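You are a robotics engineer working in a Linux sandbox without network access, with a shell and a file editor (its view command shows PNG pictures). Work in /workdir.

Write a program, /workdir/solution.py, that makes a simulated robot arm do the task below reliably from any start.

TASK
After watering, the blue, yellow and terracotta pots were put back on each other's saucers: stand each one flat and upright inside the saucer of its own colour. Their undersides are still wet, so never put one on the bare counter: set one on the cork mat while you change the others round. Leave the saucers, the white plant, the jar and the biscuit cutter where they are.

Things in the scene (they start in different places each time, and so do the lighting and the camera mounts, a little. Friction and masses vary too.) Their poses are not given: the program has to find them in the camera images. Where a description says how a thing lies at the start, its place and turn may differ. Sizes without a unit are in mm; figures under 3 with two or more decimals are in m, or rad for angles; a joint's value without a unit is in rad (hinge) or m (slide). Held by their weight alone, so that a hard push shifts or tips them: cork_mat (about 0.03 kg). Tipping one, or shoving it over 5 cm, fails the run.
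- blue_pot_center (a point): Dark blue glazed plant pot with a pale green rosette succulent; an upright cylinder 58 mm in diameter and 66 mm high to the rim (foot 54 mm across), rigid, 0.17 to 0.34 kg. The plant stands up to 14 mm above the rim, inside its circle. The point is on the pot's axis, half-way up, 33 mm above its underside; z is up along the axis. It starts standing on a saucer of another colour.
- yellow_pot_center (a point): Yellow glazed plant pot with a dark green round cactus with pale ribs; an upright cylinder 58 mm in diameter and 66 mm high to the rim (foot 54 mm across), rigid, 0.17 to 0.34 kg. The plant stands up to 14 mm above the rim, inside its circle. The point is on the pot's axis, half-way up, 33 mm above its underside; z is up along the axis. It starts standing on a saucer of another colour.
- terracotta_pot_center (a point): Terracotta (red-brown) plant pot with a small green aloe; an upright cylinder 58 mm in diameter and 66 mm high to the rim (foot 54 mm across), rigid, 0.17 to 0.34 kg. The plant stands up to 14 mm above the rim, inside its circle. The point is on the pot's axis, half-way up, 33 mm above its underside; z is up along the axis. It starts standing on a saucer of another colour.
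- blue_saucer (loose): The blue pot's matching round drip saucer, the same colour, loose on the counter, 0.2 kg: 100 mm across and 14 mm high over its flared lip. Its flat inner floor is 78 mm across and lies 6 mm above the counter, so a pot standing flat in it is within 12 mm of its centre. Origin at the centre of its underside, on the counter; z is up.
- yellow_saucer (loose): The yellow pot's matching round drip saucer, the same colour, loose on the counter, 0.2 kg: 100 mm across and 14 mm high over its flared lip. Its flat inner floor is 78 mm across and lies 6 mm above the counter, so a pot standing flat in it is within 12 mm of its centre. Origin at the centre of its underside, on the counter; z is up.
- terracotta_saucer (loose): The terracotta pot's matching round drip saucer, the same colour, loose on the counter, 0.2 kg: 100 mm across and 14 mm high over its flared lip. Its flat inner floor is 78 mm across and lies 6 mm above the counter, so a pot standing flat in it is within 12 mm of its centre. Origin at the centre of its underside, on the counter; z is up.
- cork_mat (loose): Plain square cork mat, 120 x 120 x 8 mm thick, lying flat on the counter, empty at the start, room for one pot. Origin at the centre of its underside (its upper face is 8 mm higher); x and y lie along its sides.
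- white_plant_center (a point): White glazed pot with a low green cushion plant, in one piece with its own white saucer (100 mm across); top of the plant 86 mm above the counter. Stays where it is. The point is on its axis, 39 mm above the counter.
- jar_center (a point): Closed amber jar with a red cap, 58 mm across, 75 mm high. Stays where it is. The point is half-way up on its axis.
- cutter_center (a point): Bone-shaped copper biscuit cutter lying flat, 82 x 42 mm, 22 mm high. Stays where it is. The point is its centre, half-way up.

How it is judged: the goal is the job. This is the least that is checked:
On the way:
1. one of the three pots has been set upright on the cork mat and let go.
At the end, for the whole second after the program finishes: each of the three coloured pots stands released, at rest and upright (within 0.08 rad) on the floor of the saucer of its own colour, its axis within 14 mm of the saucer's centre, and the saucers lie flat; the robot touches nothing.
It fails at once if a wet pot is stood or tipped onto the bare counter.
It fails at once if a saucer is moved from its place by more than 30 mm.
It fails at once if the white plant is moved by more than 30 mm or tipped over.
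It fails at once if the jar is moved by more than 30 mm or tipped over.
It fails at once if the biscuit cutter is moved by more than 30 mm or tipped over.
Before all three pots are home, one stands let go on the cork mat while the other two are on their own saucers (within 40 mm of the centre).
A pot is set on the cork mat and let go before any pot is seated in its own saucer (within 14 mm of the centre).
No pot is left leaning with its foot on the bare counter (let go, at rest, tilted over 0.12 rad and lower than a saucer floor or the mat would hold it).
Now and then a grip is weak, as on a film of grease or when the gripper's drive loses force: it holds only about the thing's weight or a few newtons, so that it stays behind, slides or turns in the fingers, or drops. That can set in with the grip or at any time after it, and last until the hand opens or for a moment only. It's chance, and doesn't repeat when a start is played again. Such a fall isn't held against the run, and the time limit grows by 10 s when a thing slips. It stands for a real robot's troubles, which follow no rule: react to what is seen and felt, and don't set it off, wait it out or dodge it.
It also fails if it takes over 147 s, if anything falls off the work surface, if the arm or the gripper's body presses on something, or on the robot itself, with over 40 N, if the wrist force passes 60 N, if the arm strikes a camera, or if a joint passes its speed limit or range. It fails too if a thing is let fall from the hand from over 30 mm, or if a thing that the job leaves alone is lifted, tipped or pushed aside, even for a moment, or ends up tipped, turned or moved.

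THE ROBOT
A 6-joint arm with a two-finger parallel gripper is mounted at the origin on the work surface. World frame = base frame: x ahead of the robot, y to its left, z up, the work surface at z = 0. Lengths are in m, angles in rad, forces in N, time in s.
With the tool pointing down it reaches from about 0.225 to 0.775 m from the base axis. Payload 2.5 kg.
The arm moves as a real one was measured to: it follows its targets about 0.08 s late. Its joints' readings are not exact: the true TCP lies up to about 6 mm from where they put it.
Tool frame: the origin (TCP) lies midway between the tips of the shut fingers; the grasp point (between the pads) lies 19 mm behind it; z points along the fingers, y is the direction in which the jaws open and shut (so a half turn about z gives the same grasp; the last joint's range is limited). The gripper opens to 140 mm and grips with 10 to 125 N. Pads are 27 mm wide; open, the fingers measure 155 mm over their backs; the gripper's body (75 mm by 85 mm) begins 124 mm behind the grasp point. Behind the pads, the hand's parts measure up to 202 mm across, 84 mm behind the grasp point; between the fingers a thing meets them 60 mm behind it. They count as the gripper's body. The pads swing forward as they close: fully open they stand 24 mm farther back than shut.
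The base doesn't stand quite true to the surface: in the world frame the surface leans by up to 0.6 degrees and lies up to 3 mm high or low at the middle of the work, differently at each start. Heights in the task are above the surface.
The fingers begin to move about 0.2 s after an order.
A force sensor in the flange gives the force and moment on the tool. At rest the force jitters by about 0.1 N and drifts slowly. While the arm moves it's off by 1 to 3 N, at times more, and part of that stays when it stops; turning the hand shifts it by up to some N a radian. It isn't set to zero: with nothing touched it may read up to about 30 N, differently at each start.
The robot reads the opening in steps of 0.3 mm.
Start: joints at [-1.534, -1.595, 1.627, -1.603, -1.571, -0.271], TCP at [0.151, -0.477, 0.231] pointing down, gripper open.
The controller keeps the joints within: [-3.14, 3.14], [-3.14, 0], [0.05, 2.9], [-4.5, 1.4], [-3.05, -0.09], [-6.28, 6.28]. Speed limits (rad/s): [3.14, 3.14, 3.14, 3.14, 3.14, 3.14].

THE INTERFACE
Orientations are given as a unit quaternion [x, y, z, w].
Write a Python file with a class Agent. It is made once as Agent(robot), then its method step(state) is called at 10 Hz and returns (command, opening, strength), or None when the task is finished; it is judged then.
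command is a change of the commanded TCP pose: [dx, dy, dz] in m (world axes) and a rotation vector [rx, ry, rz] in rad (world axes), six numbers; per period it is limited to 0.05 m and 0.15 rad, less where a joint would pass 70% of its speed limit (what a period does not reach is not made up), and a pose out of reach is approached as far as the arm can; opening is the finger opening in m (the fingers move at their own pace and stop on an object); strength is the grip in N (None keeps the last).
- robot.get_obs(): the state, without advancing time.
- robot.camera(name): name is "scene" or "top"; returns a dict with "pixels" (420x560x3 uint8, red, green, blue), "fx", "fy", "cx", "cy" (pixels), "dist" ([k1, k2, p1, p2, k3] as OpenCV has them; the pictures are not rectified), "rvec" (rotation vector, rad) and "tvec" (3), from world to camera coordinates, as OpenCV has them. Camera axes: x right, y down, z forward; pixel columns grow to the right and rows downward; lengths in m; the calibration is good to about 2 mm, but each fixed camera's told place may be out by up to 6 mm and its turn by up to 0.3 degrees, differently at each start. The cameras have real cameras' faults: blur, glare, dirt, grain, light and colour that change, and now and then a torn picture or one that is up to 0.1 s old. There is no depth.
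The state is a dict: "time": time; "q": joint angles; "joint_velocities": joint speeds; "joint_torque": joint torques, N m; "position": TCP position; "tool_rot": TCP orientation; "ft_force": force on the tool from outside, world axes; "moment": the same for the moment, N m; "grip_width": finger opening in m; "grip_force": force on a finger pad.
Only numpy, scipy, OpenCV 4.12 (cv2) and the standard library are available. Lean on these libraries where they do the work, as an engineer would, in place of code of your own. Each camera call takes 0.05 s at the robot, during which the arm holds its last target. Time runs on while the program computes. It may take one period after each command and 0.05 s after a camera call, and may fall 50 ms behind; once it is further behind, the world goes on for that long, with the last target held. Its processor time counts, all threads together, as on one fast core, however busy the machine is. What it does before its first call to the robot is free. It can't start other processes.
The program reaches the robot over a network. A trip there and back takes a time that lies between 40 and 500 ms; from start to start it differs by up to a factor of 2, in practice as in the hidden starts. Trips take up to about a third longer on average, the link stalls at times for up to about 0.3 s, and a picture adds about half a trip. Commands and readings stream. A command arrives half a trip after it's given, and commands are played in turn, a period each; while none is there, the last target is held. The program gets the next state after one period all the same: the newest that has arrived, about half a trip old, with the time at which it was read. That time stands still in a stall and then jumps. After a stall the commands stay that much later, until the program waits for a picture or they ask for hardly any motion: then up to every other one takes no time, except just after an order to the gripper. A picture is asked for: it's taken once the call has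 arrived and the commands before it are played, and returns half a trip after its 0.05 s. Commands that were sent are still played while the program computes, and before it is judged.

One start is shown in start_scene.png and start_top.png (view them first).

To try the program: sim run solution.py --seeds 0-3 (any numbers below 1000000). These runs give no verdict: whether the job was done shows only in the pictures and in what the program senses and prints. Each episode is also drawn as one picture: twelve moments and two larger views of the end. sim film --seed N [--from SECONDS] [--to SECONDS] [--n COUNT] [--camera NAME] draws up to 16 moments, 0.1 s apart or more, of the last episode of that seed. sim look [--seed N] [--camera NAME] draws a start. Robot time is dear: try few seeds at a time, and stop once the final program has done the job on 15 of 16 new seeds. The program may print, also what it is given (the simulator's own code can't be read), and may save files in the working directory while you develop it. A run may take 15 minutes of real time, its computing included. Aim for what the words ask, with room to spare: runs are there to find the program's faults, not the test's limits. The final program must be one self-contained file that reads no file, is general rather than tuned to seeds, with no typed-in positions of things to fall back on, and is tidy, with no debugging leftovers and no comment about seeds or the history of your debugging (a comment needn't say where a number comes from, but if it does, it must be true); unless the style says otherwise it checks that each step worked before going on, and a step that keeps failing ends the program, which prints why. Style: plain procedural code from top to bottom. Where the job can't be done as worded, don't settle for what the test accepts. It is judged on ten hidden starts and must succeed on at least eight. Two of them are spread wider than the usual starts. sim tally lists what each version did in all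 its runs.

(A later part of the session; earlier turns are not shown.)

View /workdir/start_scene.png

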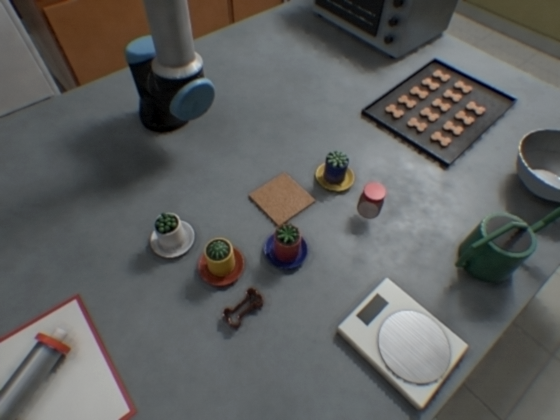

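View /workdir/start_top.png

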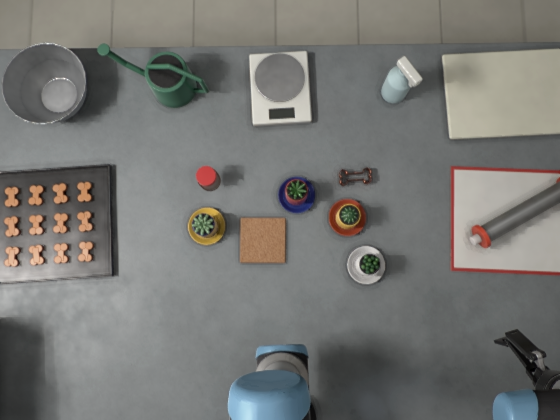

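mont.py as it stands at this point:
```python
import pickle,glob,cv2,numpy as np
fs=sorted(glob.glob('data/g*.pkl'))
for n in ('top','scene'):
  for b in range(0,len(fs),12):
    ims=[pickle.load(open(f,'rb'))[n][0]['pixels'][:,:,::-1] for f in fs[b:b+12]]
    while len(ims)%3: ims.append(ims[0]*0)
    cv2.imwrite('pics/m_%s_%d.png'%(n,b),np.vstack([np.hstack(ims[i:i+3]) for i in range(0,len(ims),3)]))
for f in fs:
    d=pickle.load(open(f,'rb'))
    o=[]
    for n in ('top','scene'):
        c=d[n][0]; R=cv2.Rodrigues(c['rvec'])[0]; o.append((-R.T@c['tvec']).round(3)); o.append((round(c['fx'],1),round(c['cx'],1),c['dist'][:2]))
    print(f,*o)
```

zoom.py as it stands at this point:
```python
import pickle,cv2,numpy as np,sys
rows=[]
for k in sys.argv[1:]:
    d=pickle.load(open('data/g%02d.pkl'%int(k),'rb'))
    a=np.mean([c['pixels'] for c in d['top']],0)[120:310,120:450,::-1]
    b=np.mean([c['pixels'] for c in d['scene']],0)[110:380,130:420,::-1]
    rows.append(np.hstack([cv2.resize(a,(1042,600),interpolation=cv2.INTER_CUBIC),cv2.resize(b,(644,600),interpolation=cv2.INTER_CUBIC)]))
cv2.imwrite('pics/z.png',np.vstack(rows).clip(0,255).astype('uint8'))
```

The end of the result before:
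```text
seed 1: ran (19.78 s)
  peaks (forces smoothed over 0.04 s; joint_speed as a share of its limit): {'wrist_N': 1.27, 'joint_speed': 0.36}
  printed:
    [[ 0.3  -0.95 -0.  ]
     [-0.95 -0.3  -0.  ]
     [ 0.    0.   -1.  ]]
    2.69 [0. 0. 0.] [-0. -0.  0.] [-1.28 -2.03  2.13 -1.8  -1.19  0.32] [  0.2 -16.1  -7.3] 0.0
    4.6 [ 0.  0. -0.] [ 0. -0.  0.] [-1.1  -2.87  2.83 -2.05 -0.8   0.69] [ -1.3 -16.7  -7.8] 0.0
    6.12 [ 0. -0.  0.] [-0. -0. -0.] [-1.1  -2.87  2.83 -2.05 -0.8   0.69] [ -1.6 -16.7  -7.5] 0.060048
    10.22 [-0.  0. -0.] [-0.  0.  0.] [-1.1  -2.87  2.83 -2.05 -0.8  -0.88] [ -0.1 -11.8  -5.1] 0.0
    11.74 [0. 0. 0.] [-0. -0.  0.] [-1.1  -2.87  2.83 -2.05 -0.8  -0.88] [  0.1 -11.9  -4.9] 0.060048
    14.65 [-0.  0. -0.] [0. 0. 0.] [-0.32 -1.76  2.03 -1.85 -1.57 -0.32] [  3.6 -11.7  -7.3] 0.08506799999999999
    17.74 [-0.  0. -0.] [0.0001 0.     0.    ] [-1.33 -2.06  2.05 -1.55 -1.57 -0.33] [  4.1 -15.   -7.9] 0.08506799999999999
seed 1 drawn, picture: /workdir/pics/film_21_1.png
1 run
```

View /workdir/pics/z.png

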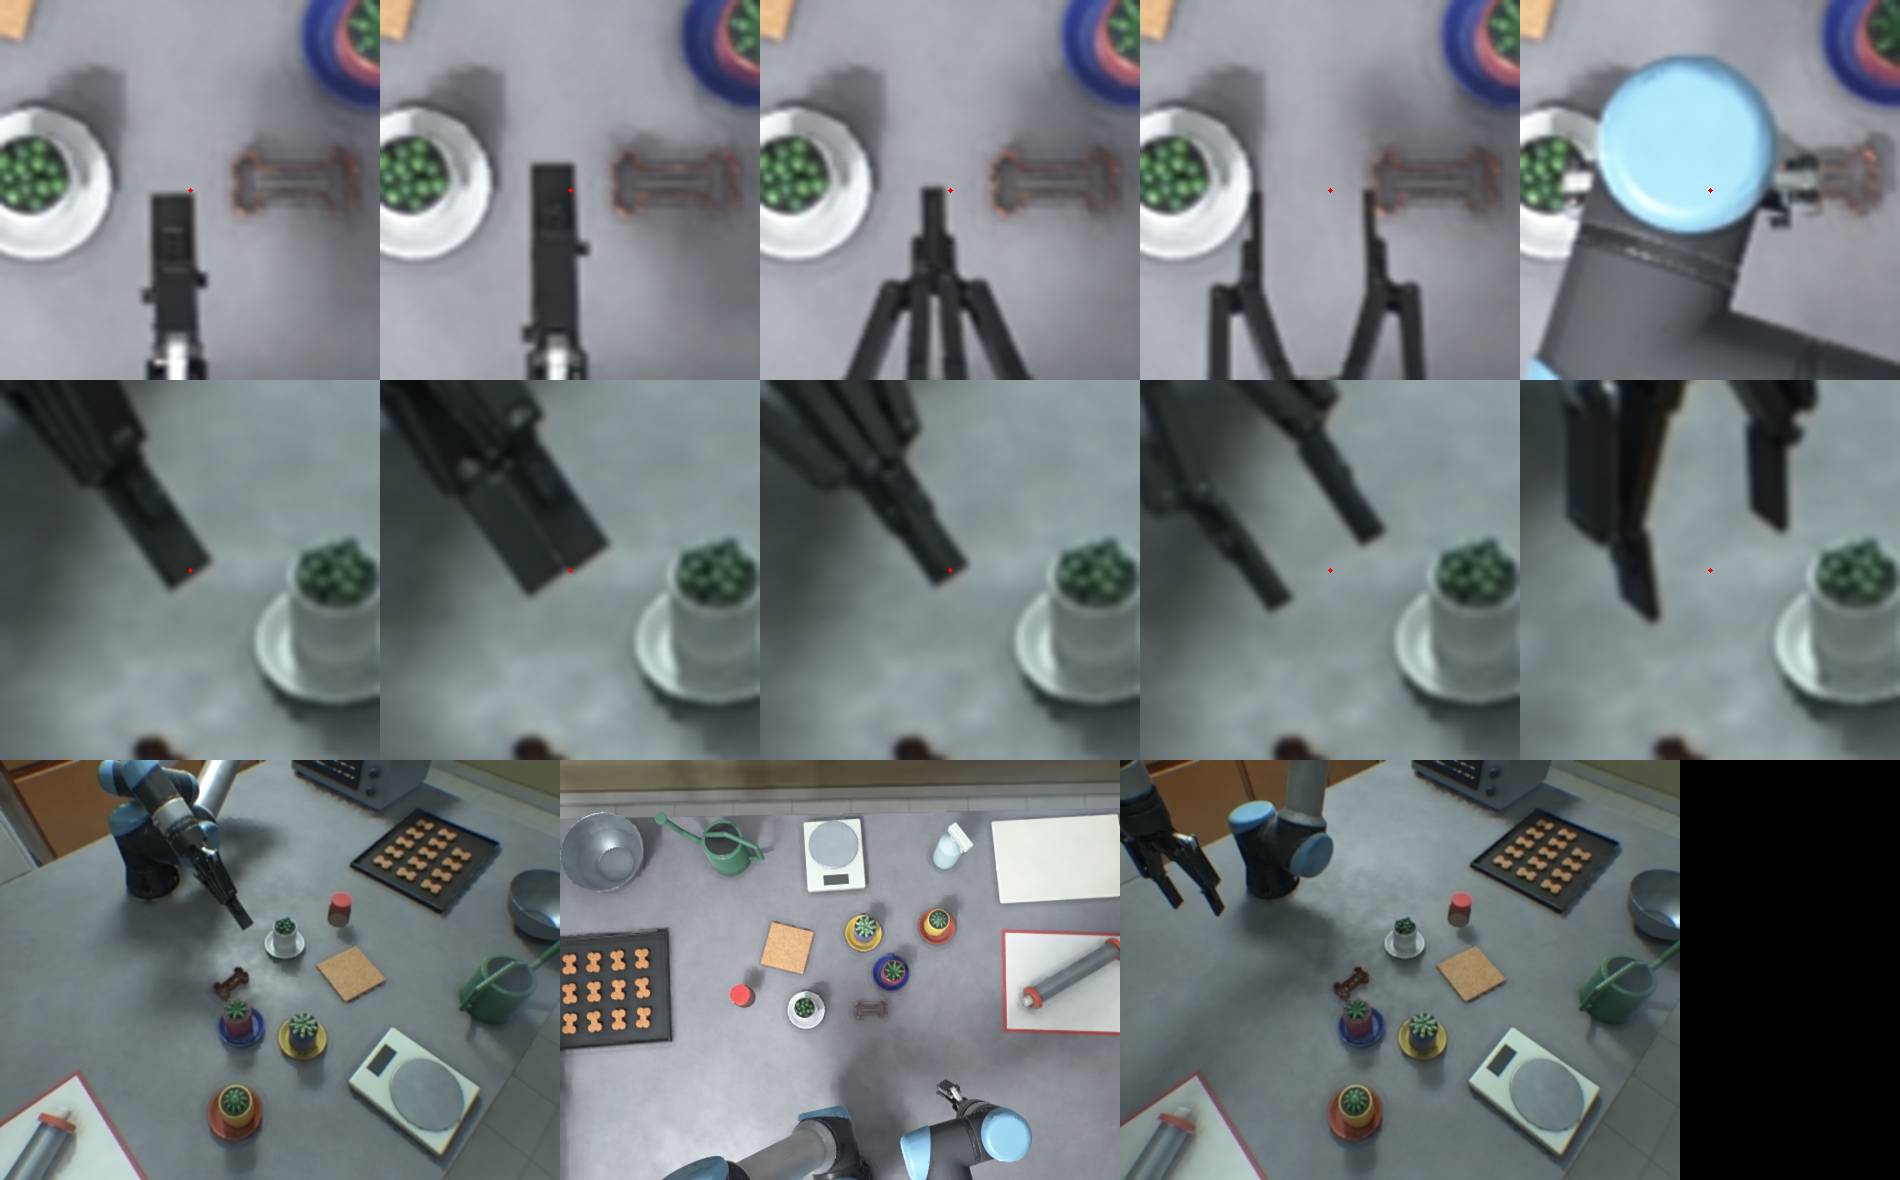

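```bash
cd /workdir; cat > vis.py <<'E'
import cv2
import numpy as np
from scipy.optimize import least_squares

CAMERAS = ("top", "scene")
COLOURS = ("blue", "yellow", "terracotta")
POT_RADIUS, POT_HEIGHT = 0.029, 0.066
SAUCER_RADIUS, SAUCER_LIP, SAUCER_FLOOR = 0.050, 0.014, 0.006
MAT_HALF, MAT_TOP = 0.060, 0.008
JAR_HEIGHT = 0.075
CELL = 0.0025
GRID_X, GRID_Y = np.meshgrid(np.arange(0.15, 0.80, CELL), np.arange(-0.55, 0.55, CELL))
HUES = {"blue": (232, 30), "yellow": (48, 11), "terracotta": (12, 13), "cork": (29, 11),
        "green": (120, 45), "red": (358, 12)}

def make_view(frames, shift):
    cam = frames[0]
    image = np.median([f["pixels"] for f in frames], axis=0).astype(np.float32)
    small = cv2.resize(image, None, fx=0.25, fy=0.25, interpolation=cv2.INTER_AREA).astype(np.uint8)
    counter = cv2.resize(cv2.medianBlur(small, 31), image.shape[1::-1]).astype(np.float32)
    rot = cv2.Rodrigues(np.asarray(cam["rvec"], float))[0]
    K = np.array([[cam["fx"], 0, cam["cx"] + shift[0]], [0, cam["fy"], cam["cy"] + shift[1]], [0, 0, 1]])
    rgb = (image + 2) / (counter + 2)
    return {"rgb": rgb, "hsv": cv2.cvtColor(cv2.GaussianBlur(rgb, (0, 0), 0.8), cv2.COLOR_RGB2HSV), "K": K,
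            "dist": np.asarray(cam["dist"], float), "rot": rot, "eye": -rot.T @ cam["tvec"]}

def project(view, points):
    local = (np.reshape(points, (-1, 3)) - view["eye"]) @ view["rot"].T
    return cv2.projectPoints(local, np.zeros(3), np.zeros(3), view["K"], view["dist"])[0][:, 0]

def plan_view(view, image, height):
    corner = np.array([GRID_X[0, 0], GRID_Y[0, 0], height])
    plane = view["rot"] @ np.column_stack([[CELL, 0, 0], [0, CELL, 0], corner - view["eye"]])
    maps = cv2.initUndistortRectifyMap(view["K"], view["dist"], np.linalg.inv(plane), np.eye(3),
                                       GRID_X.shape[::-1], cv2.CV_32FC1)
    return cv2.remap(image, *maps, cv2.INTER_LINEAR)

def likeness(view, colour):
    hue, width = HUES[colour]
    off = (view["hsv"][..., 0] - hue + 180) % 360 - 180
    return np.exp(-(off / width) ** 2) * np.clip((view["hsv"][..., 1] - 0.08) / 0.15, 0, 1)

def ring_mean(plan, inner, outer):
    n = int(outer / CELL) + 1
    r = np.hypot(*np.mgrid[-n:n + 1, -n:n + 1]) * CELL
    kernel = ((r >= inner) & (r <= outer)).astype(np.float32)
    return cv2.filter2D(plan, -1, kernel / kernel.sum(), borderType=cv2.BORDER_CONSTANT)

def score(views, colour, height, inner, outer):
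    return np.mean([ring_mean(plan_view(v, likeness(v, colour), height), inner, outer) for v in views], axis=0)

def peak(scores, taken=(), keep_off=0.08):
    for xy in taken:
        scores = np.where(np.hypot(GRID_X - xy[0], GRID_Y - xy[1]) < keep_off, -1, scores)
    i = np.argmax(scores)
    return np.array([GRID_X.flat[i], GRID_Y.flat[i]]), scores.flat[i]
E
cat > t1.py <<'E'
import pickle,glob,time
from vis import *
rows=[]
for f in sorted(glob.glob('data/g*.pkl')):
    d=pickle.load(open(f,'rb')); t=time.process_time()
    views=[make_view(d[n],(0,0)) for n in CAMERAS]
    t1=time.process_time()
    plants=score(views,'green',0.075,0,0.022)-score(views,'green',0.075,0.034,0.045)
    out={}; s=''
    def add(n,sc,taken,keep=0.08):
        global s
        xy,v=peak(sc,taken,keep); v2=peak(sc,list(taken)+[xy],keep)[1]; out[n]=xy; s+=' %s %.2f/%.2f'%(n[:3],v,v2)
    for c in COLOURS:
        add(c,score(views,c,0.012,0.035,0.048)-score(views,c,0.012,0.055,0.065)+0.5*plants,list(out.values()))
    add('mat',score(views,'cork',0.008,0,0.06),list(out.values()))
    add('white',plants,list(out.values()))
    add('jar',score(views,'red',0.075,0,0.025)-score(views,'red',0.075,0.033,0.045),list(out.values()))
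    def dark(v):
        h=v['hsv']; g=cv2.morphologyEx(h[...,2],cv2.MORPH_BLACKHAT,np.ones((9,9)))
        return g
    sc=np.min([ring_mean(plan_view(v,likeness(v,'terracotta'),0.011),0,0.035)-ring_mean(plan_view(v,likeness(v,'terracotta'),0.011),0.05,0.06) for v in views],axis=0)
    sc=score(views,'terracotta',0.011,0,0.035)-score(views,'terracotta',0.011,0.048,0.058)
    add('cut',sc,list(out.values()))
    print(f[-7:-4],s,'%.2f %.2f'%(t1-t,time.process_time()-t1), np.array(list(out.values())).min(0).round(2), np.array(list(out.values())).max(0).round(2))
    im=d['top'][0]['pixels'][:,:,::-1].copy()
    for n,xy in out.items():
        uv=project(views[0],[*xy,0.01])[0].astype(int); cv2.circle(im,uv,2,(255,0,255),-1); cv2.putText(im,n[:3],uv+[8,-16],0,0.4,(0,0,0))
    rows.append(im[110:320,80:480])
cv2.imwrite('pics/z.png',np.vstack([np.hstack(rows[i:i+4]) for i in range(0,20,4)]))
E
python3 t1.py
```

View /workdir/pics/z.png

```text
g00  blu 0.99/0.39 yel 0.57/0.39 ter 0.84/0.40 mat 0.97/0.30 whi 0.78/0.01 jar 0.83/0.25 cut 0.32/0.30 0.17 1.19 [ 0.45 -0.3 ] [0.69 0.28]
g01  blu 0.93/0.33 yel 0.91/0.42 ter 0.89/0.31 mat 0.92/0.31 whi 0.63/0.08 jar 0.82/0.16 cut 0.32/0.31 0.21 1.31 [ 0.44 -0.26] [0.66 0.26]
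g02  blu 0.99/0.45 yel 0.83/0.44 ter 0.99/0.43 mat 0.99/0.32 whi 0.87/0.02 jar 0.87/0.15 cut 0.40/0.37 0.12 1.17 [ 0.37 -0.36] [0.67 0.36]
g03  blu 1.06/0.41 yel 0.97/0.42 ter 1.02/0.42 mat 0.97/0.31 whi 0.83/0.05 jar 0.92/0.17 cut 0.34/0.32 0.07 1.31 [ 0.41 -0.26] [0.68 0.25]
g04  blu 1.06/0.42 yel 1.07/0.43 ter 1.02/0.42 mat 0.99/0.33 whi 0.85/0.06 jar 0.90/0.18 cut 0.30/0.23 0.07 1.27 [ 0.42 -0.51] [0.67 0.25]
g05  blu 1.00/0.42 yel 1.03/0.43 ter 0.90/0.43 mat 0.98/0.33 whi 0.85/0.03 jar 0.89/0.16 cut 0.33/0.31 0.09 1.30 [ 0.4  -0.51] [0.69 0.35]
g06  blu 1.12/0.37 yel 0.98/0.43 ter 0.94/0.37 mat 0.92/0.31 whi 0.73/0.02 jar 0.90/0.19 cut 0.30/0.29 0.10 1.31 [ 0.42 -0.51] [0.62 0.26]
g07  blu 1.08/0.44 yel 1.10/0.45 ter 1.01/0.43 mat 0.93/0.30 whi 0.86/0.02 jar 0.90/0.16 cut 0.32/0.20 0.07 1.27 [ 0.45 -0.51] [0.7  0.16]
g08  blu 0.94/0.40 yel 0.80/0.42 ter 1.06/0.40 mat 0.82/0.36 whi 0.80/0.01 jar 0.85/0.15 cut 0.49/0.34 0.07 1.18 [ 0.35 -0.3 ] [0.65 0.21]
g09  blu 1.00/0.37 yel 0.89/0.37 ter 0.75/0.37 mat 0.53/0.19 whi 0.73/0.02 jar 0.87/0.18 cut 0.35/0.29 0.07 1.18 [ 0.37 -0.24] [0.69 0.34]
g10  blu 1.02/0.39 yel 0.93/0.38 ter 1.10/0.37 mat 0.86/0.27 whi 0.74/0.02 jar 0.85/0.16 cut 0.45/0.33 0.08 1.36 [ 0.38 -0.24] [0.66 0.29]
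g11  blu 0.82/0.32 yel 0.84/0.32 ter 0.63/0.32 mat 0.91/0.28 whi 0.64/0.03 jar 0.84/0.12 cut 0.41/0.34 0.08 1.25 [ 0.35 -0.3 ] [0.63 0.52]
g12  blu 0.87/0.42 yel 0.77/0.42 ter 1.02/0.42 mat 0.76/0.26 whi 0.84/0.01 jar 0.88/0.18 cut 0.47/0.34 0.10 1.40 [ 0.43 -0.25] [0.69 0.37]
g13  blu 0.97/0.40 yel 0.88/0.40 ter 0.97/0.40 mat 0.98/0.32 whi 0.80/0.05 jar 0.90/0.22 cut 0.32/0.29 0.10 1.33 [ 0.41 -0.34] [0.65 0.3 ]
g14  blu 1.11/0.44 yel 1.05/0.45 ter 1.04/0.44 mat 0.84/0.28 whi 0.88/0.03 jar 0.90/0.20 cut 0.29/0.25 0.07 1.31 [ 0.39 -0.51] [0.69 0.22]
g15  blu 1.01/0.40 yel 0.75/0.42 ter 1.13/0.41 mat 0.83/0.26 whi 0.81/0.01 jar 0.87/0.17 cut 0.33/0.33 0.07 1.27 [ 0.42 -0.27] [0.67 0.53]
g16  blu 0.83/0.32 yel 0.63/0.31 ter 0.88/0.31 mat 0.84/0.26 whi 0.63/0.03 jar 0.83/0.16 cut 0.39/0.30 0.08 1.32 [ 0.37 -0.36] [0.63 0.52]
g17  blu 0.91/0.38 yel 0.89/0.39 ter 1.01/0.38 mat 0.97/0.32 whi 0.77/0.05 jar 0.73/0.16 cut 0.35/0.30 0.07 1.30 [ 0.37 -0.51] [0.67 0.22]
g18  blu 1.05/0.42 yel 0.63/0.44 ter 1.00/0.42 mat 0.80/0.26 whi 0.83/0.03 jar 0.87/0.15 cut 0.33/0.31 0.08 1.36 [ 0.44 -0.28] [0.7  0.25]
g19  blu 0.95/0.41 yel 0.79/0.41 ter 0.96/0.41 mat 0.98/0.30 whi 0.81/0.01 jar 0.88/0.16 cut 0.49/0.28 0.06 1.23 [ 0.4  -0.36] [0.68 0.31]
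```

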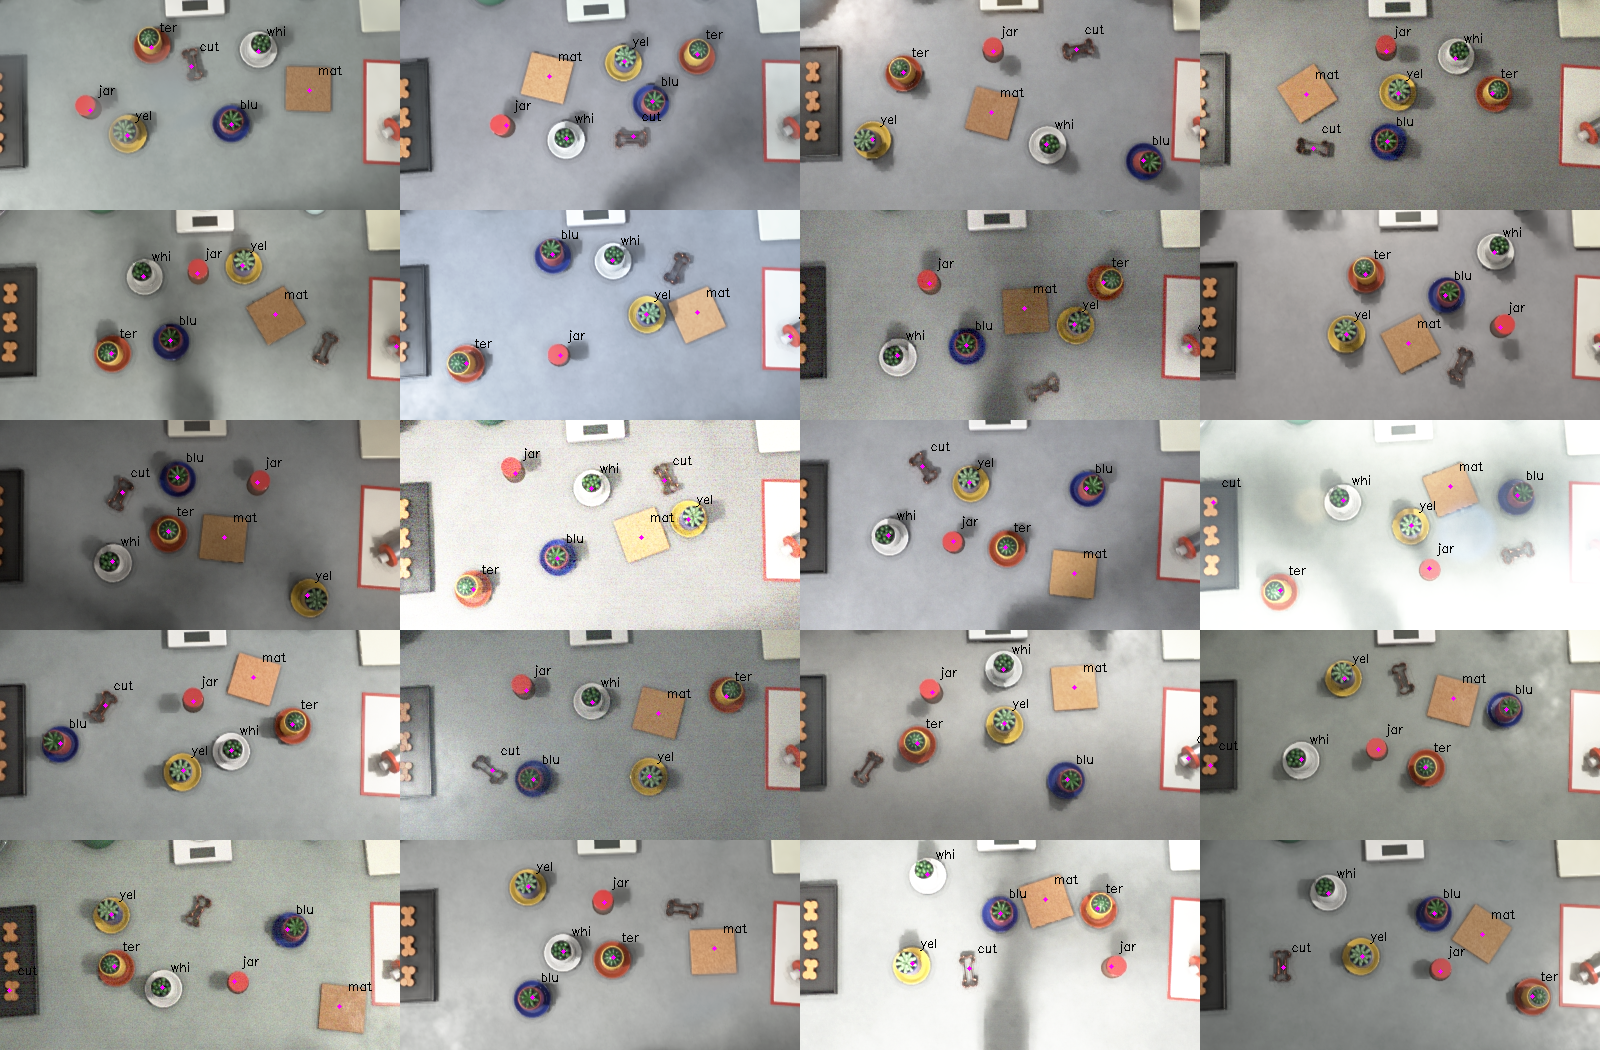

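```bash
cd /workdir; cat >> vis.py <<'E'

cv2.setNumThreads(1)

def patch(view, centre, reach):
    """Colours of the pixels around a point, and their rays as xy = foot + slope * z."""
    u, v = project(view, centre)[0]
    n = reach * view["K"][0, 0] / (view["rot"][2] @ (centre - view["eye"]))
    rows, cols = np.indices(view["rgb"].shape[:2])
    near = np.hypot(cols - u, rows - v) < n
    uv = np.column_stack([cols[near], rows[near]]).astype(float)
    rays = np.column_stack([cv2.undistortPoints(uv[:, None], view["K"], view["dist"])[:, 0], np.ones(len(uv))]) @ view["rot"]
    slope = rays[:, :2] / rays[:, 2:]
    return view["rgb"][near], view["eye"][:2] - slope * view["eye"][2], slope

def outside_cylinder(foot, slope, xy, radius, low, high):
    z = np.clip(np.sum((xy - foot) * slope, axis=1) / (np.sum(slope ** 2, axis=1) + 1e-9), low, high)
    return np.linalg.norm(foot + slope * z[:, None] - xy, axis=1) - radius

def saucer_layers(foot, slope, xy):
    return [outside_cylinder(foot, slope, xy, SAUCER_RADIUS, SAUCER_LIP - 0.003, SAUCER_LIP)]

def mat_layers(foot, slope, pose):
    c, s = np.cos(pose[2]), np.sin(pose[2])
    return [np.abs((foot + slope * MAT_TOP - pose[:2]) @ [[c, -s], [s, c]]).max(axis=1) - MAT_HALF]

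def pot_layers(foot, slope, xy, base):
    rim = base + POT_HEIGHT
    return [outside_cylinder(foot, slope, xy, POT_RADIUS, base + 0.003, rim),
            np.minimum(outside_cylinder(foot, slope, xy, POT_RADIUS - 0.003, rim, rim),
                       outside_cylinder(foot, slope, xy, POT_RADIUS - 0.008, rim, rim + 0.009))]

def fit_layers(rgb, layers, guess, use):
    total = rgb.sum(axis=1, keepdims=True)
    colours = np.column_stack([rgb / (total + 0.15), LUM * np.log(total + 0.3)])[use]
    def residual(x):
        cover = np.ones((use.sum(), 1))
        for outside in layers(x / 1000):
            share = 0.5 - 0.5 * np.tanh(outside[use, None] / 0.0025)
            cover = np.hstack([cover * (1 - share), share])
        paint = np.linalg.solve(cover.T @ cover + 1e-6 * np.eye(cover.shape[1]), cover.T @ colours)
        return (cover @ paint - colours).ravel()
    fit = least_squares(residual, np.asarray(guess) * 1000, method="lm", xtol=1e-5, ftol=1e-4, x_scale=1.0, max_nfev=150)
    return fit.x / 1000, 1 - 2 * fit.cost / np.sum((colours - colours.mean(axis=0)) ** 2)
LUM=0.1
E
cat > t2.py <<'E'
import pickle,glob,time,sys
import vis
from vis import *
rows=[]; E=[]; OFF=[]; SD=[]
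vis.LUM=float(sys.argv[1])
for f in sorted(glob.glob('data/g*.pkl')):
    d=pickle.load(open(f,'rb')); t=time.process_time()
    views=[make_view(d[n],(0,0)) for n in CAMERAS]
    plants=score(views,'green',0.075,0,0.022)-score(views,'green',0.075,0.034,0.045)
    out={}
    for c in COLOURS:
        out[c]=peak(score(views,c,0.012,0.035,0.048)-score(views,c,0.012,0.055,0.065)+0.5*plants,list(out.values()))[0]
    out['white']=peak(plants,list(out.values()))[0]
    out['jar']=peak(score(views,'red',0.075,0,0.025)-score(views,'red',0.075,0.033,0.045),list(out.values()))[0]
    t1=time.process_time(); r=[]; sd=[]; q=[]
    for c in COLOURS:
        res=[]
        for v,n in zip(views,CAMERAS):
            rgb,foot,slope=patch(v,np.r_[out[c],0.03],0.085)
            x=np.r_[out[c],out[c]]
            L=lambda x: saucer_layers(foot,slope,x[:2])+pot_layers(foot,slope,x[2:],SAUCER_FLOOR)
            free=np.all([outside_cylinder(foot,slope,o,0.034,0,0.085)>0 for k,o in out.items() if k!=c],axis=0)
            for band in (0.016,0.008):
                x,good=fit_layers(rgb,L,x,free&(np.min(L(x),axis=0)<band))
            res.append(x); q.append(good)
            uv=project(v,np.r_[out[c],0.03])[0].round()
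            im=cv2.resize(cv2.getRectSubPix(d[n][0]['pixels'][:,:,::-1].copy(),(65,65),tuple(uv)),(260,260),interpolation=cv2.INTER_CUBIC)
            a=np.linspace(0,2*np.pi,24)
            for xy,rad,z in ((x[:2],.05,.014),(x[2:],.029,.072),(x[2:],.029,.009)):
                for p in project(v,np.c_[xy[0]+rad*np.cos(a),xy[1]+rad*np.sin(a),a*0+z]): cv2.circle(im,((p-uv+32.5)*4-.5).round().astype(int),1,(255,0,255),-1)
            r.append(im)
        e=(res[0][2:]-res[0][:2])-(res[1][2:]-res[1][:2]); E.append(e); OFF.append(res[0][2:]-res[0][:2]); sd.append(res[0][:2]-res[1][:2])
    SD.append(sd-np.mean(sd,0))
    if len(sys.argv)>2: print(f[-7:-4],(np.array(E[-3:])*1000).round(1).tolist(),(np.array(sd)*1000).round(1).tolist(),np.round(q,2),'%.2f %.2f'%(t1-t,time.process_time()-t1))
    rows.append(np.hstack(r))
E=np.array(E).reshape(-1,3,2)*1000; print('mean',E.mean(0).round(1).tolist(),'sd',E.std(0).round(1).tolist(),'saucer',(np.std(SD,0)*1000).round(1).tolist(),(np.mean(SD,0)*1000).round(1).tolist(),'off',(np.linalg.norm(OFF,axis=1).max()*1000).round(1))
cv2.imwrite('pics/z.png',np.vstack([rows[i] for i in (0,2,5,8,9,11)]))
E
python3 t2.py 0; python3 t2.py 0.2; python3 t2.py 0.1 v
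```

View /workdir/pics/z.png

```text
mean [[2.5, -1.5], [6.6, -5.7], [0.9, -0.5]] sd [[1.6, 1.1], [3.1, 3.7], [3.2, 3.8]] saucer [[0.9, 1.3], [1.4, 1.5], [1.2, 1.3]] [[0.2, -0.3], [-1.0, 0.5], [0.8, -0.2]] off 8.0
mean [[3.5, -2.2], [5.4, -5.1], [1.1, -0.2]] sd [[1.7, 1.1], [3.1, 4.6], [1.6, 1.3]] saucer [[1.2, 1.8], [1.5, 2.0], [1.3, 2.3]] [[-0.1, -0.3], [-0.5, 0.3], [0.7, 0.0]] off 7.3
g00 [[4.1, -2.9], [5.9, -3.5], [-2.2, 0.6]] [[9.0, 0.9], [10.9, -0.9], [12.1, -0.0]] [0.86 0.83 0.79 0.68 0.82 0.77] 0.85 1.17
g01 [[3.9, -2.8], [4.4, -4.4], [1.0, -0.8]] [[-9.7, 12.8], [-8.6, 12.3], [-8.2, 11.6]] [0.88 0.78 0.88 0.7  0.91 0.83] 1.13 3.11
g02 [[0.0, -2.4], [8.7, -12.9], [-1.7, 1.6]] [[-2.7, -1.7], [-4.3, 6.7], [-0.6, 2.2]] [0.87 0.81 0.79 0.74 0.83 0.68] 1.13 1.47
g03 [[4.2, -4.0], [7.1, -8.8], [2.0, -0.4]] [[5.9, -0.2], [6.3, 1.0], [6.2, -2.8]] [0.83 0.81 0.81 0.7  0.86 0.79] 0.81 2.39
g04 [[3.6, -1.2], [7.1, -3.9], [-1.7, 2.6]] [[3.2, -4.1], [-2.0, -2.8], [4.1, -3.0]] [0.85 0.8  0.86 0.76 0.88 0.72] 1.17 1.64
g05 [[4.2, -1.6], [10.6, -6.3], [-3.0, 3.6]] [[-2.9, 3.2], [-6.6, 4.5], [-0.1, 7.2]] [0.86 0.74 0.87 0.7  0.84 0.7 ] 0.83 2.26
g06 [[4.3, -2.4], [7.1, -0.9], [1.4, 0.4]] [[-2.4, -4.5], [-2.9, -5.2], [-2.1, -5.1]] [0.81 0.8  0.83 0.72 0.85 0.83] 0.83 2.41
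g07 [[0.4, -2.5], [4.4, -8.5], [-1.1, -3.1]] [[3.0, -2.5], [2.0, -2.1], [3.0, -2.8]] [0.85 0.84 0.83 0.77 0.87 0.77] 1.15 2.56
g08 [[3.2, -1.2], [8.8, 2.3], [2.5, -1.5]] [[-7.6, 1.1], [-9.8, -2.4], [-7.1, 1.8]] [0.84 0.82 0.84 0.72 0.9  0.76] 0.83 2.41
g09 [[3.6, -1.2], [10.7, -2.9], [-2.2, 3.8]] [[8.1, 0.9], [6.0, -0.5], [7.6, 5.0]] [0.83 0.78 0.83 0.73 0.78 0.71] 0.81 1.90
g10 [[2.4, -1.9], [4.4, -7.7], [-0.1, -0.1]] [[-5.1, -2.5], [-3.4, -2.4], [-3.2, -3.5]] [0.87 0.81 0.85 0.7  0.89 0.75] 0.81 2.04
g11 [[1.1, -2.2], [9.4, -5.4], [9.2, -11.2]] [[-3.9, 4.6], [-7.2, 5.6], [-7.6, 8.6]] [0.88 0.8  0.86 0.77 0.87 0.72] 0.65 2.18
g12 [[2.4, -1.4], [4.9, -3.0], [0.9, -0.4]] [[-3.5, 7.1], [-5.3, 6.8], [-1.7, 3.6]] [0.87 0.82 0.85 0.82 0.85 0.79] 0.78 1.42
g13 [[3.9, -1.8], [10.2, -4.0], [2.7, 0.5]] [[4.9, 4.2], [3.0, 3.4], [6.5, 1.1]] [0.82 0.79 0.86 0.77 0.89 0.82] 1.04 1.33
g14 [[-0.4, -1.1], [1.7, -3.3], [3.8, -6.6]] [[1.4, 1.6], [0.7, 0.9], [0.8, -0.0]] [0.86 0.84 0.84 0.79 0.89 0.77] 1.10 1.38
g15 [[1.7, -0.4], [1.5, -4.3], [1.2, -0.2]] [[-2.6, 5.7], [-1.9, 5.4], [-2.3, 3.7]] [0.76 0.87 0.83 0.81 0.88 0.85] 0.69 1.35
g16 [[5.6, -0.4], [3.9, -5.1], [4.7, -3.1]] [[-7.8, -10.0], [-6.7, -5.8], [-6.3, -7.9]] [0.82 0.83 0.85 0.83 0.89 0.82] 0.67 1.60
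g17 [[4.2, -2.2], [0.4, -8.9], [-2.1, 2.2]] [[-12.3, 9.4], [-7.6, 7.8], [-10.8, 6.6]] [0.83 0.75 0.82 0.7  0.89 0.77] 0.75 0.84
g18 [[5.7, -3.4], [7.2, -14.7], [1.3, -1.4]] [[-5.3, 3.1], [-6.7, 8.0], [-2.4, 2.2]] [0.87 0.83 0.78 0.75 0.91 0.84] 0.71 1.89
g19 [[2.8, -1.1], [6.7, -3.3], [2.3, 2.3]] [[7.4, 4.1], [6.0, 3.5], [7.2, 3.9]] [0.84 0.85 0.87 0.82 0.84 0.77] 1.40 2.40
mean [[3.0, -1.9], [6.3, -5.5], [0.9, -0.6]] sd [[1.7, 0.9], [3.0, 3.8], [2.9, 3.4]] saucer [[1.0, 1.4], [1.4, 1.6], [1.1, 1.5]] [[-0.0, -0.2], [-0.8, 0.4], [0.9, -0.2]] off 7.5
```

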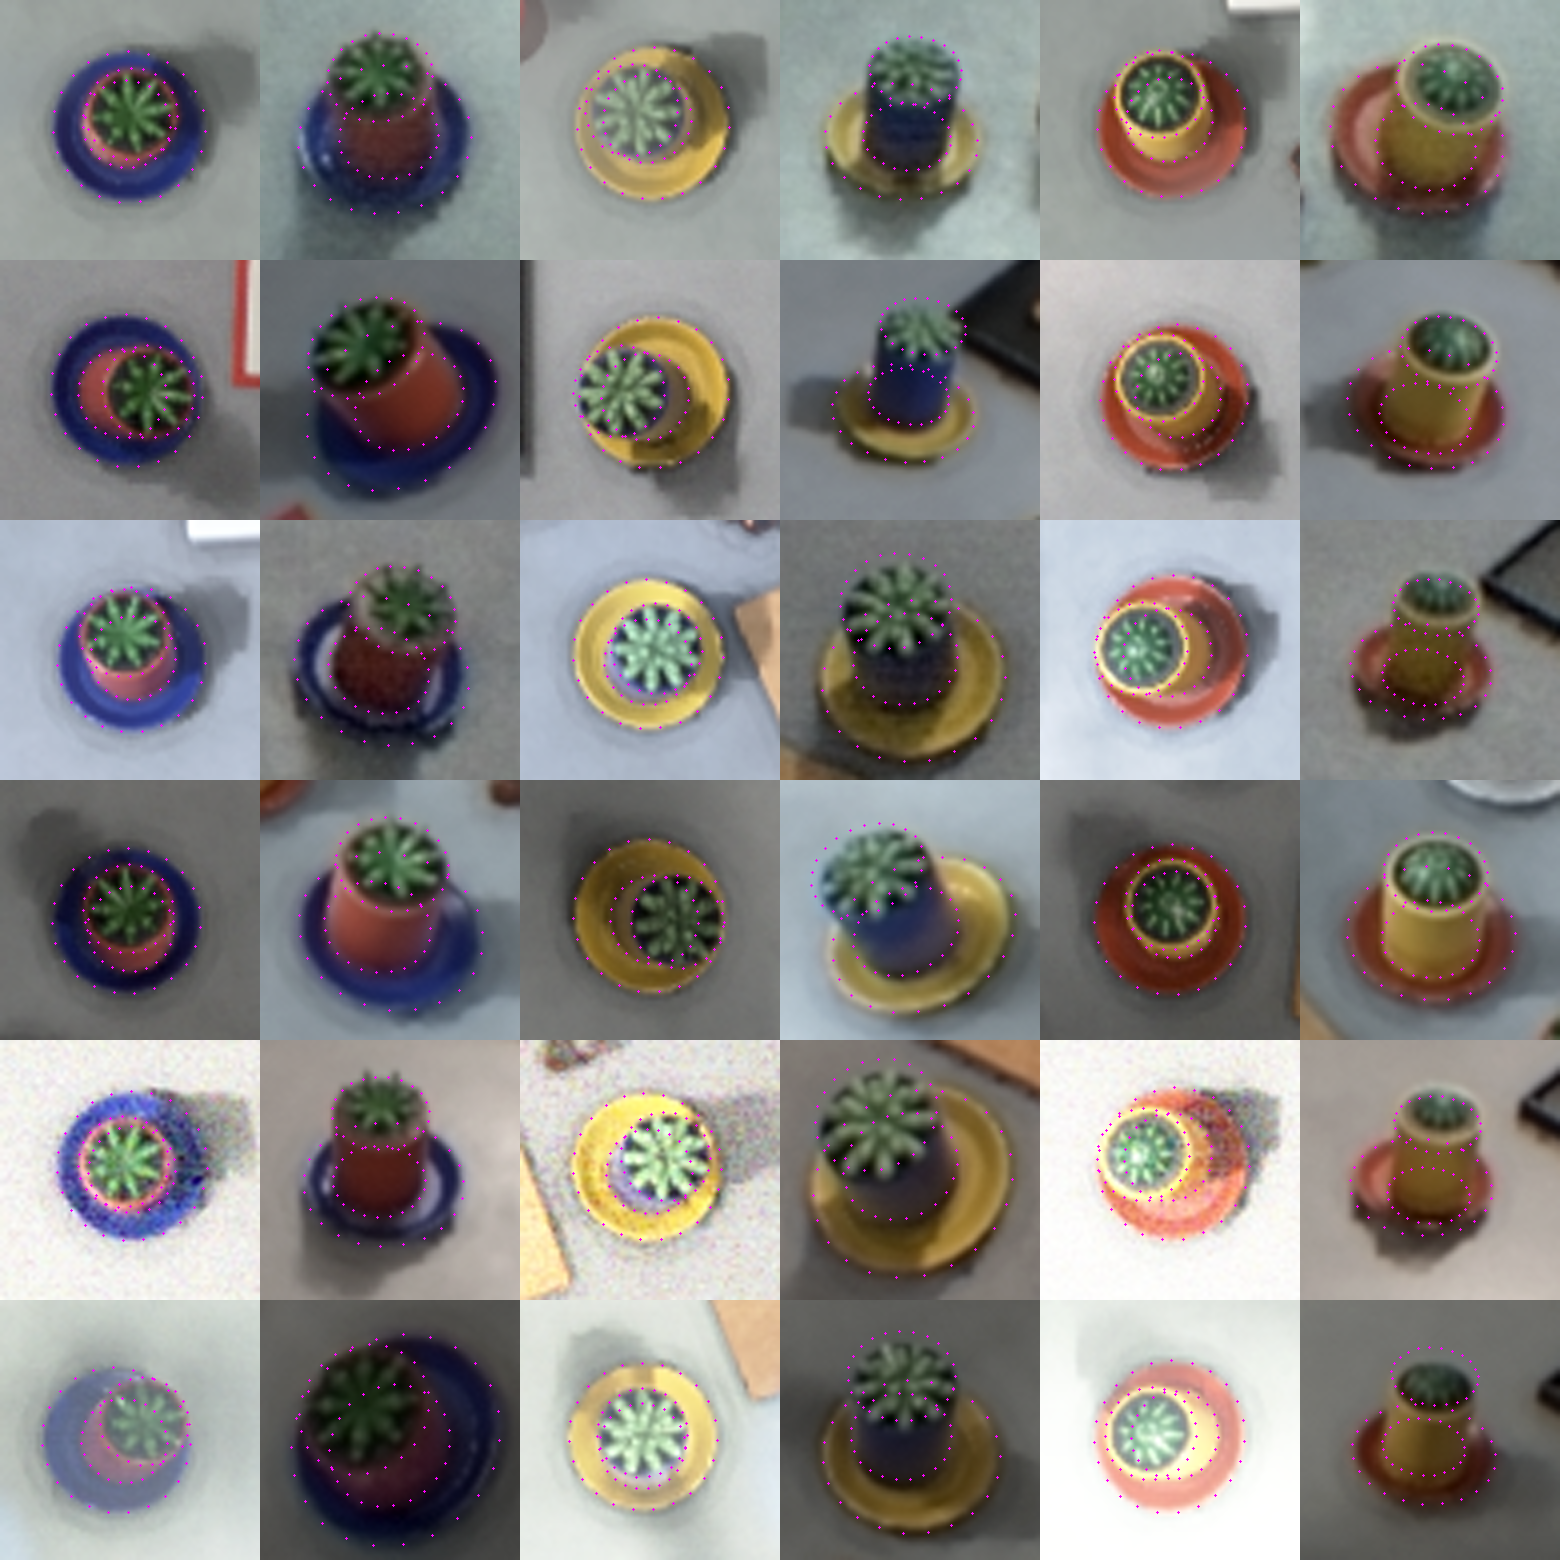

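```bash
cd /workdir; cat > t3.py <<'E'
import pickle,glob,time,sys,os
from vis import *
def load():
    D=[]
    for f in sorted(glob.glob('data/g*.pkl')):
        d=pickle.load(open(f,'rb'))
        views=[make_view(d[n],(0,0)) for n in CAMERAS]
        plants=score(views,'green',0.075,0,0.022)-score(views,'green',0.075,0.034,0.045)
        out={}
        for c in COLOURS:
            out[c]=peak(score(views,c,0.012,0.035,0.048)-score(views,c,0.012,0.055,0.065)+0.5*plants,list(out.values()))[0]
        out['white']=peak(plants,list(out.values()))[0]
        out['jar']=peak(score(views,'red',0.075,0,0.025)-score(views,'red',0.075,0.033,0.045),list(out.values()))[0]
        D.append((views,out))
    return D
if not os.path.exists('data/D.pk'): pickle.dump(load(),open('data/D.pk','wb'))
D=pickle.load(open('data/D.pk','rb'))
def run(P):
    mode,lum,split,rimlayer,dome,blur=P
    def pl(foot,slope,xy,base):
        rim=base+POT_HEIGHT; o=lambda r,a,b: outside_cylinder(foot,slope,xy,r,a,b)
        L=[o(POT_RADIUS,base+0.003,rim)]
        if split: L.append(o(POT_RADIUS,base+split,rim))
        if rimlayer: L.append(o(POT_RADIUS,rim,rim))
        L.append(np.minimum(o(.026,rim,rim),o(.018,rim,rim+dome)))
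        return L
    def fit(rgb,layers,guess):
        t=rgb.sum(1,keepdims=True)
        if mode=='lin': col=np.c_[rgb-t/3,lum*t/3]
        elif mode=='sqrt': s=np.sqrt(rgb); col=np.c_[s-s.mean(1,keepdims=True),lum*s.mean(1)]
        else: col=np.c_[rgb/(t+0.6),lum/3*np.log(t+.6)]
        def res(x):
            cover=np.ones((len(rgb),1))
            for o in layers(x/1000):
                sh=0.5-0.5*np.tanh(o[:,None]/blur); cover=np.hstack([cover*(1-sh),sh])
            return (cover@np.linalg.solve(cover.T@cover+1e-6*np.eye(cover.shape[1]),cover.T@col)-col).ravel()
        return least_squares(res,guess*1000,method='lm',ftol=1e-3,x_scale=1.0).x/1000
    E=[];SD=[];OFF=[]; t=time.process_time()
    for views,out in D:
        sd=[]
        for c in COLOURS:
            res=[]
            for v in views:
                rgb,foot,slope=patch(v,np.r_[out[c],0.03],0.085); x=np.r_[out[c],out[c]]
                free=np.all([outside_cylinder(foot,slope,o,0.034,0,0.085)>0 for k,o in out.items() if k!=c],axis=0)
                L=lambda x,u: saucer_layers(foot[u],slope[u],x[:2])+pl(foot[u],slope[u],x[2:],SAUCER_FLOOR)
                for band in (0.016,0.008):
                    u=free&(np.min(L(x,slice(None)),axis=0)<band); f,s=foot[u],slope[u]
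                    x=fit(rgb[u],lambda x: saucer_layers(f,s,x[:2])+pl(f,s,x[2:],SAUCER_FLOOR),x)
                res.append(x)
            E.append((res[0][2:]-res[0][:2])-(res[1][2:]-res[1][:2])); OFF.append([res[0][2:]-res[0][:2],res[1][2:]-res[1][:2]]); sd.append(res[0][:2]-res[1][:2])
        SD.append(sd-np.mean(sd,0))
    E=np.array(E).reshape(-1,3,2)*1000
    return (P,'mean',E.mean(0).round(1).tolist(),'sd',E.std(0).round(1).tolist(),'max',abs(E).max().round(1),'saucer',(np.std(SD)*1000).round(2),'off',(np.mean(OFF,0)*1000).round(1).tolist(),round((time.process_time()-t)/len(D),2))
if __name__=='__main__':
    from multiprocessing import Pool
    Ps=[(m,l,s,r,0.008,0.0025) for m in ('lin','sqrt','chr') for l in (0.3,0.8) for s,r in ((0,0),(0.03,0),(0.03,1))]
    for r in Pool(4).map(run,Ps): print(*r)
E
OMP_NUM_THREADS=1 OPENBLAS_NUM_THREADS=1 python3 t3.py
```

```text
('lin', 0.3, 0, 0, 0.008, 0.0025) mean [[4.7, -3.3], [1.7, -1.7], [1.4, -1.2]] sd [[1.6, 1.4], [2.1, 2.7], [1.3, 1.7]] max 7.8 saucer 1.67 off [[0.4, -0.6], [-2.2, 1.5]] 0.47
('lin', 0.3, 0.03, 0, 0.008, 0.0025) mean [[3.3, -2.6], [-0.3, -0.5], [0.8, -1.1]] sd [[1.5, 1.5], [2.2, 2.9], [1.6, 2.1]] max 7.2 saucer 1.69 off [[-0.1, -0.6], [-1.3, 0.7]] 0.57
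('lin', 0.3, 0.03, 1, 0.008, 0.0025) mean [[3.8, -3.3], [-0.4, -1.1], [1.4, -1.9]] sd [[1.8, 2.3], [2.5, 3.5], [1.8, 2.3]] max 8.9 saucer 1.7 off [[-0.4, -0.7], [-1.9, 1.4]] 0.68
('lin', 0.8, 0, 0, 0.008, 0.0025) mean [[4.7, -3.2], [1.2, -2.6], [3.5, -2.2]] sd [[1.5, 1.4], [4.2, 6.4], [1.6, 2.1]] max 19.2 saucer 2.71 off [[0.4, -0.4], [-2.7, 2.3]] 0.44
('lin', 0.8, 0.03, 0, 0.008, 0.0025) mean [[3.0, -2.2], [-1.1, -1.4], [2.5, -1.5]] sd [[1.5, 1.4], [4.8, 7.2], [1.8, 2.3]] max 18.0 saucer 2.76 off [[-0.0, -0.5], [-1.4, 1.2]] 0.58
('lin', 0.8, 0.03, 1, 0.008, 0.0025) mean [[3.9, -3.6], [-1.2, -2.0], [3.7, -3.6]] sd [[2.5, 3.3], [5.3, 8.1], [3.5, 4.2]] max 20.6 saucer 2.81 off [[-0.3, -0.6], [-2.4, 2.5]] 0.69
('sqrt', 0.3, 0, 0, 0.008, 0.0025) mean [[3.8, -2.6], [4.1, -3.9], [0.7, -0.4]] sd [[1.6, 1.0], [2.5, 3.5], [2.0, 2.2]] max 12.7 saucer 1.41 off [[0.4, -0.5], [-2.5, 1.8]] 0.45
('sqrt', 0.3, 0.03, 0, 0.008, 0.0025) mean [[2.5, -1.9], [1.6, -2.4], [0.2, -0.2]] sd [[1.5, 1.2], [2.2, 3.7], [2.0, 2.5]] max 12.1 saucer 1.4 off [[-0.1, -0.5], [-1.5, 1.0]] 0.56
('sqrt', 0.3, 0.03, 1, 0.008, 0.0025) mean [[2.7, -2.4], [1.8, -3.4], [0.6, -0.7]] sd [[1.7, 1.7], [2.6, 4.4], [1.3, 1.6]] max 13.9 saucer 1.42 off [[-0.4, -0.6], [-2.1, 1.5]] 0.67
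('sqrt', 0.8, 0, 0, 0.008, 0.0025) mean [[3.9, -2.5], [3.8, -4.4], [2.6, -1.3]] sd [[1.4, 1.0], [3.5, 5.8], [1.4, 1.4]] max 17.0 saucer 2.22 off [[0.5, -0.3], [-3.0, 2.4]] 0.39
('sqrt', 0.8, 0.03, 0, 0.008, 0.0025) mean [[2.2, -1.5], [0.6, -2.2], [1.6, -0.6]] sd [[1.3, 1.1], [4.6, 7.1], [1.6, 1.7]] max 16.6 saucer 2.43 off [[0.0, -0.4], [-1.5, 1.0]] 0.58
('sqrt', 0.8, 0.03, 1, 0.008, 0.0025) mean [[3.3, -2.9], [0.7, -3.2], [2.8, -2.5]] sd [[2.5, 2.9], [5.6, 8.7], [2.7, 3.2]] max 21.6 saucer 2.47 off [[-0.3, -0.5], [-2.5, 2.4]] 0.65
('chr', 0.3, 0, 0, 0.008, 0.0025) mean [[3.7, -2.4], [4.7, -4.5], [1.4, -0.9]] sd [[1.7, 1.1], [2.5, 4.1], [1.3, 1.4]] max 13.6 saucer 1.64 off [[0.5, -0.4], [-2.8, 2.2]] 0.46
('chr', 0.3, 0.03, 0, 0.008, 0.0025) mean [[2.1, -1.4], [1.7, -2.6], [0.6, -0.4]] sd [[1.4, 1.1], [2.0, 4.1], [1.5, 1.3]] max 12.7 saucer 1.66 off [[-0.0, -0.5], [-1.5, 1.0]] 0.53
('chr', 0.3, 0.03, 1, 0.008, 0.0025) mean [[2.6, -2.3], [2.2, -4.1], [1.0, -1.3]] sd [[2.1, 2.2], [2.5, 5.4], [1.7, 2.2]] max 15.2 saucer 1.66 off [[-0.3, -0.5], [-2.3, 2.0]] 0.59
('chr', 0.8, 0, 0, 0.008, 0.0025) mean [[3.6, -2.1], [4.7, -5.2], [2.6, -1.2]] sd [[1.3, 0.9], [4.3, 6.4], [1.4, 1.5]] max 19.1 saucer 2.43 off [[0.5, -0.3], [-3.1, 2.6]] 0.45
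('chr', 0.8, 0.03, 0, 0.008, 0.0025) mean [[1.8, -1.0], [2.3, -3.8], [1.2, -0.1]] sd [[1.2, 1.0], [4.3, 6.8], [2.3, 2.2]] max 18.5 saucer 2.47 off [[0.0, -0.4], [-1.7, 1.3]] 0.62
('chr', 0.8, 0.03, 1, 0.008, 0.0025) mean [[3.0, -2.5], [2.1, -4.7], [2.6, -2.4]] sd [[2.4, 2.7], [5.8, 8.6], [2.6, 3.1]] max 24.0 saucer 2.53 off [[-0.3, -0.5], [-2.9, 2.7]] 0.71
```

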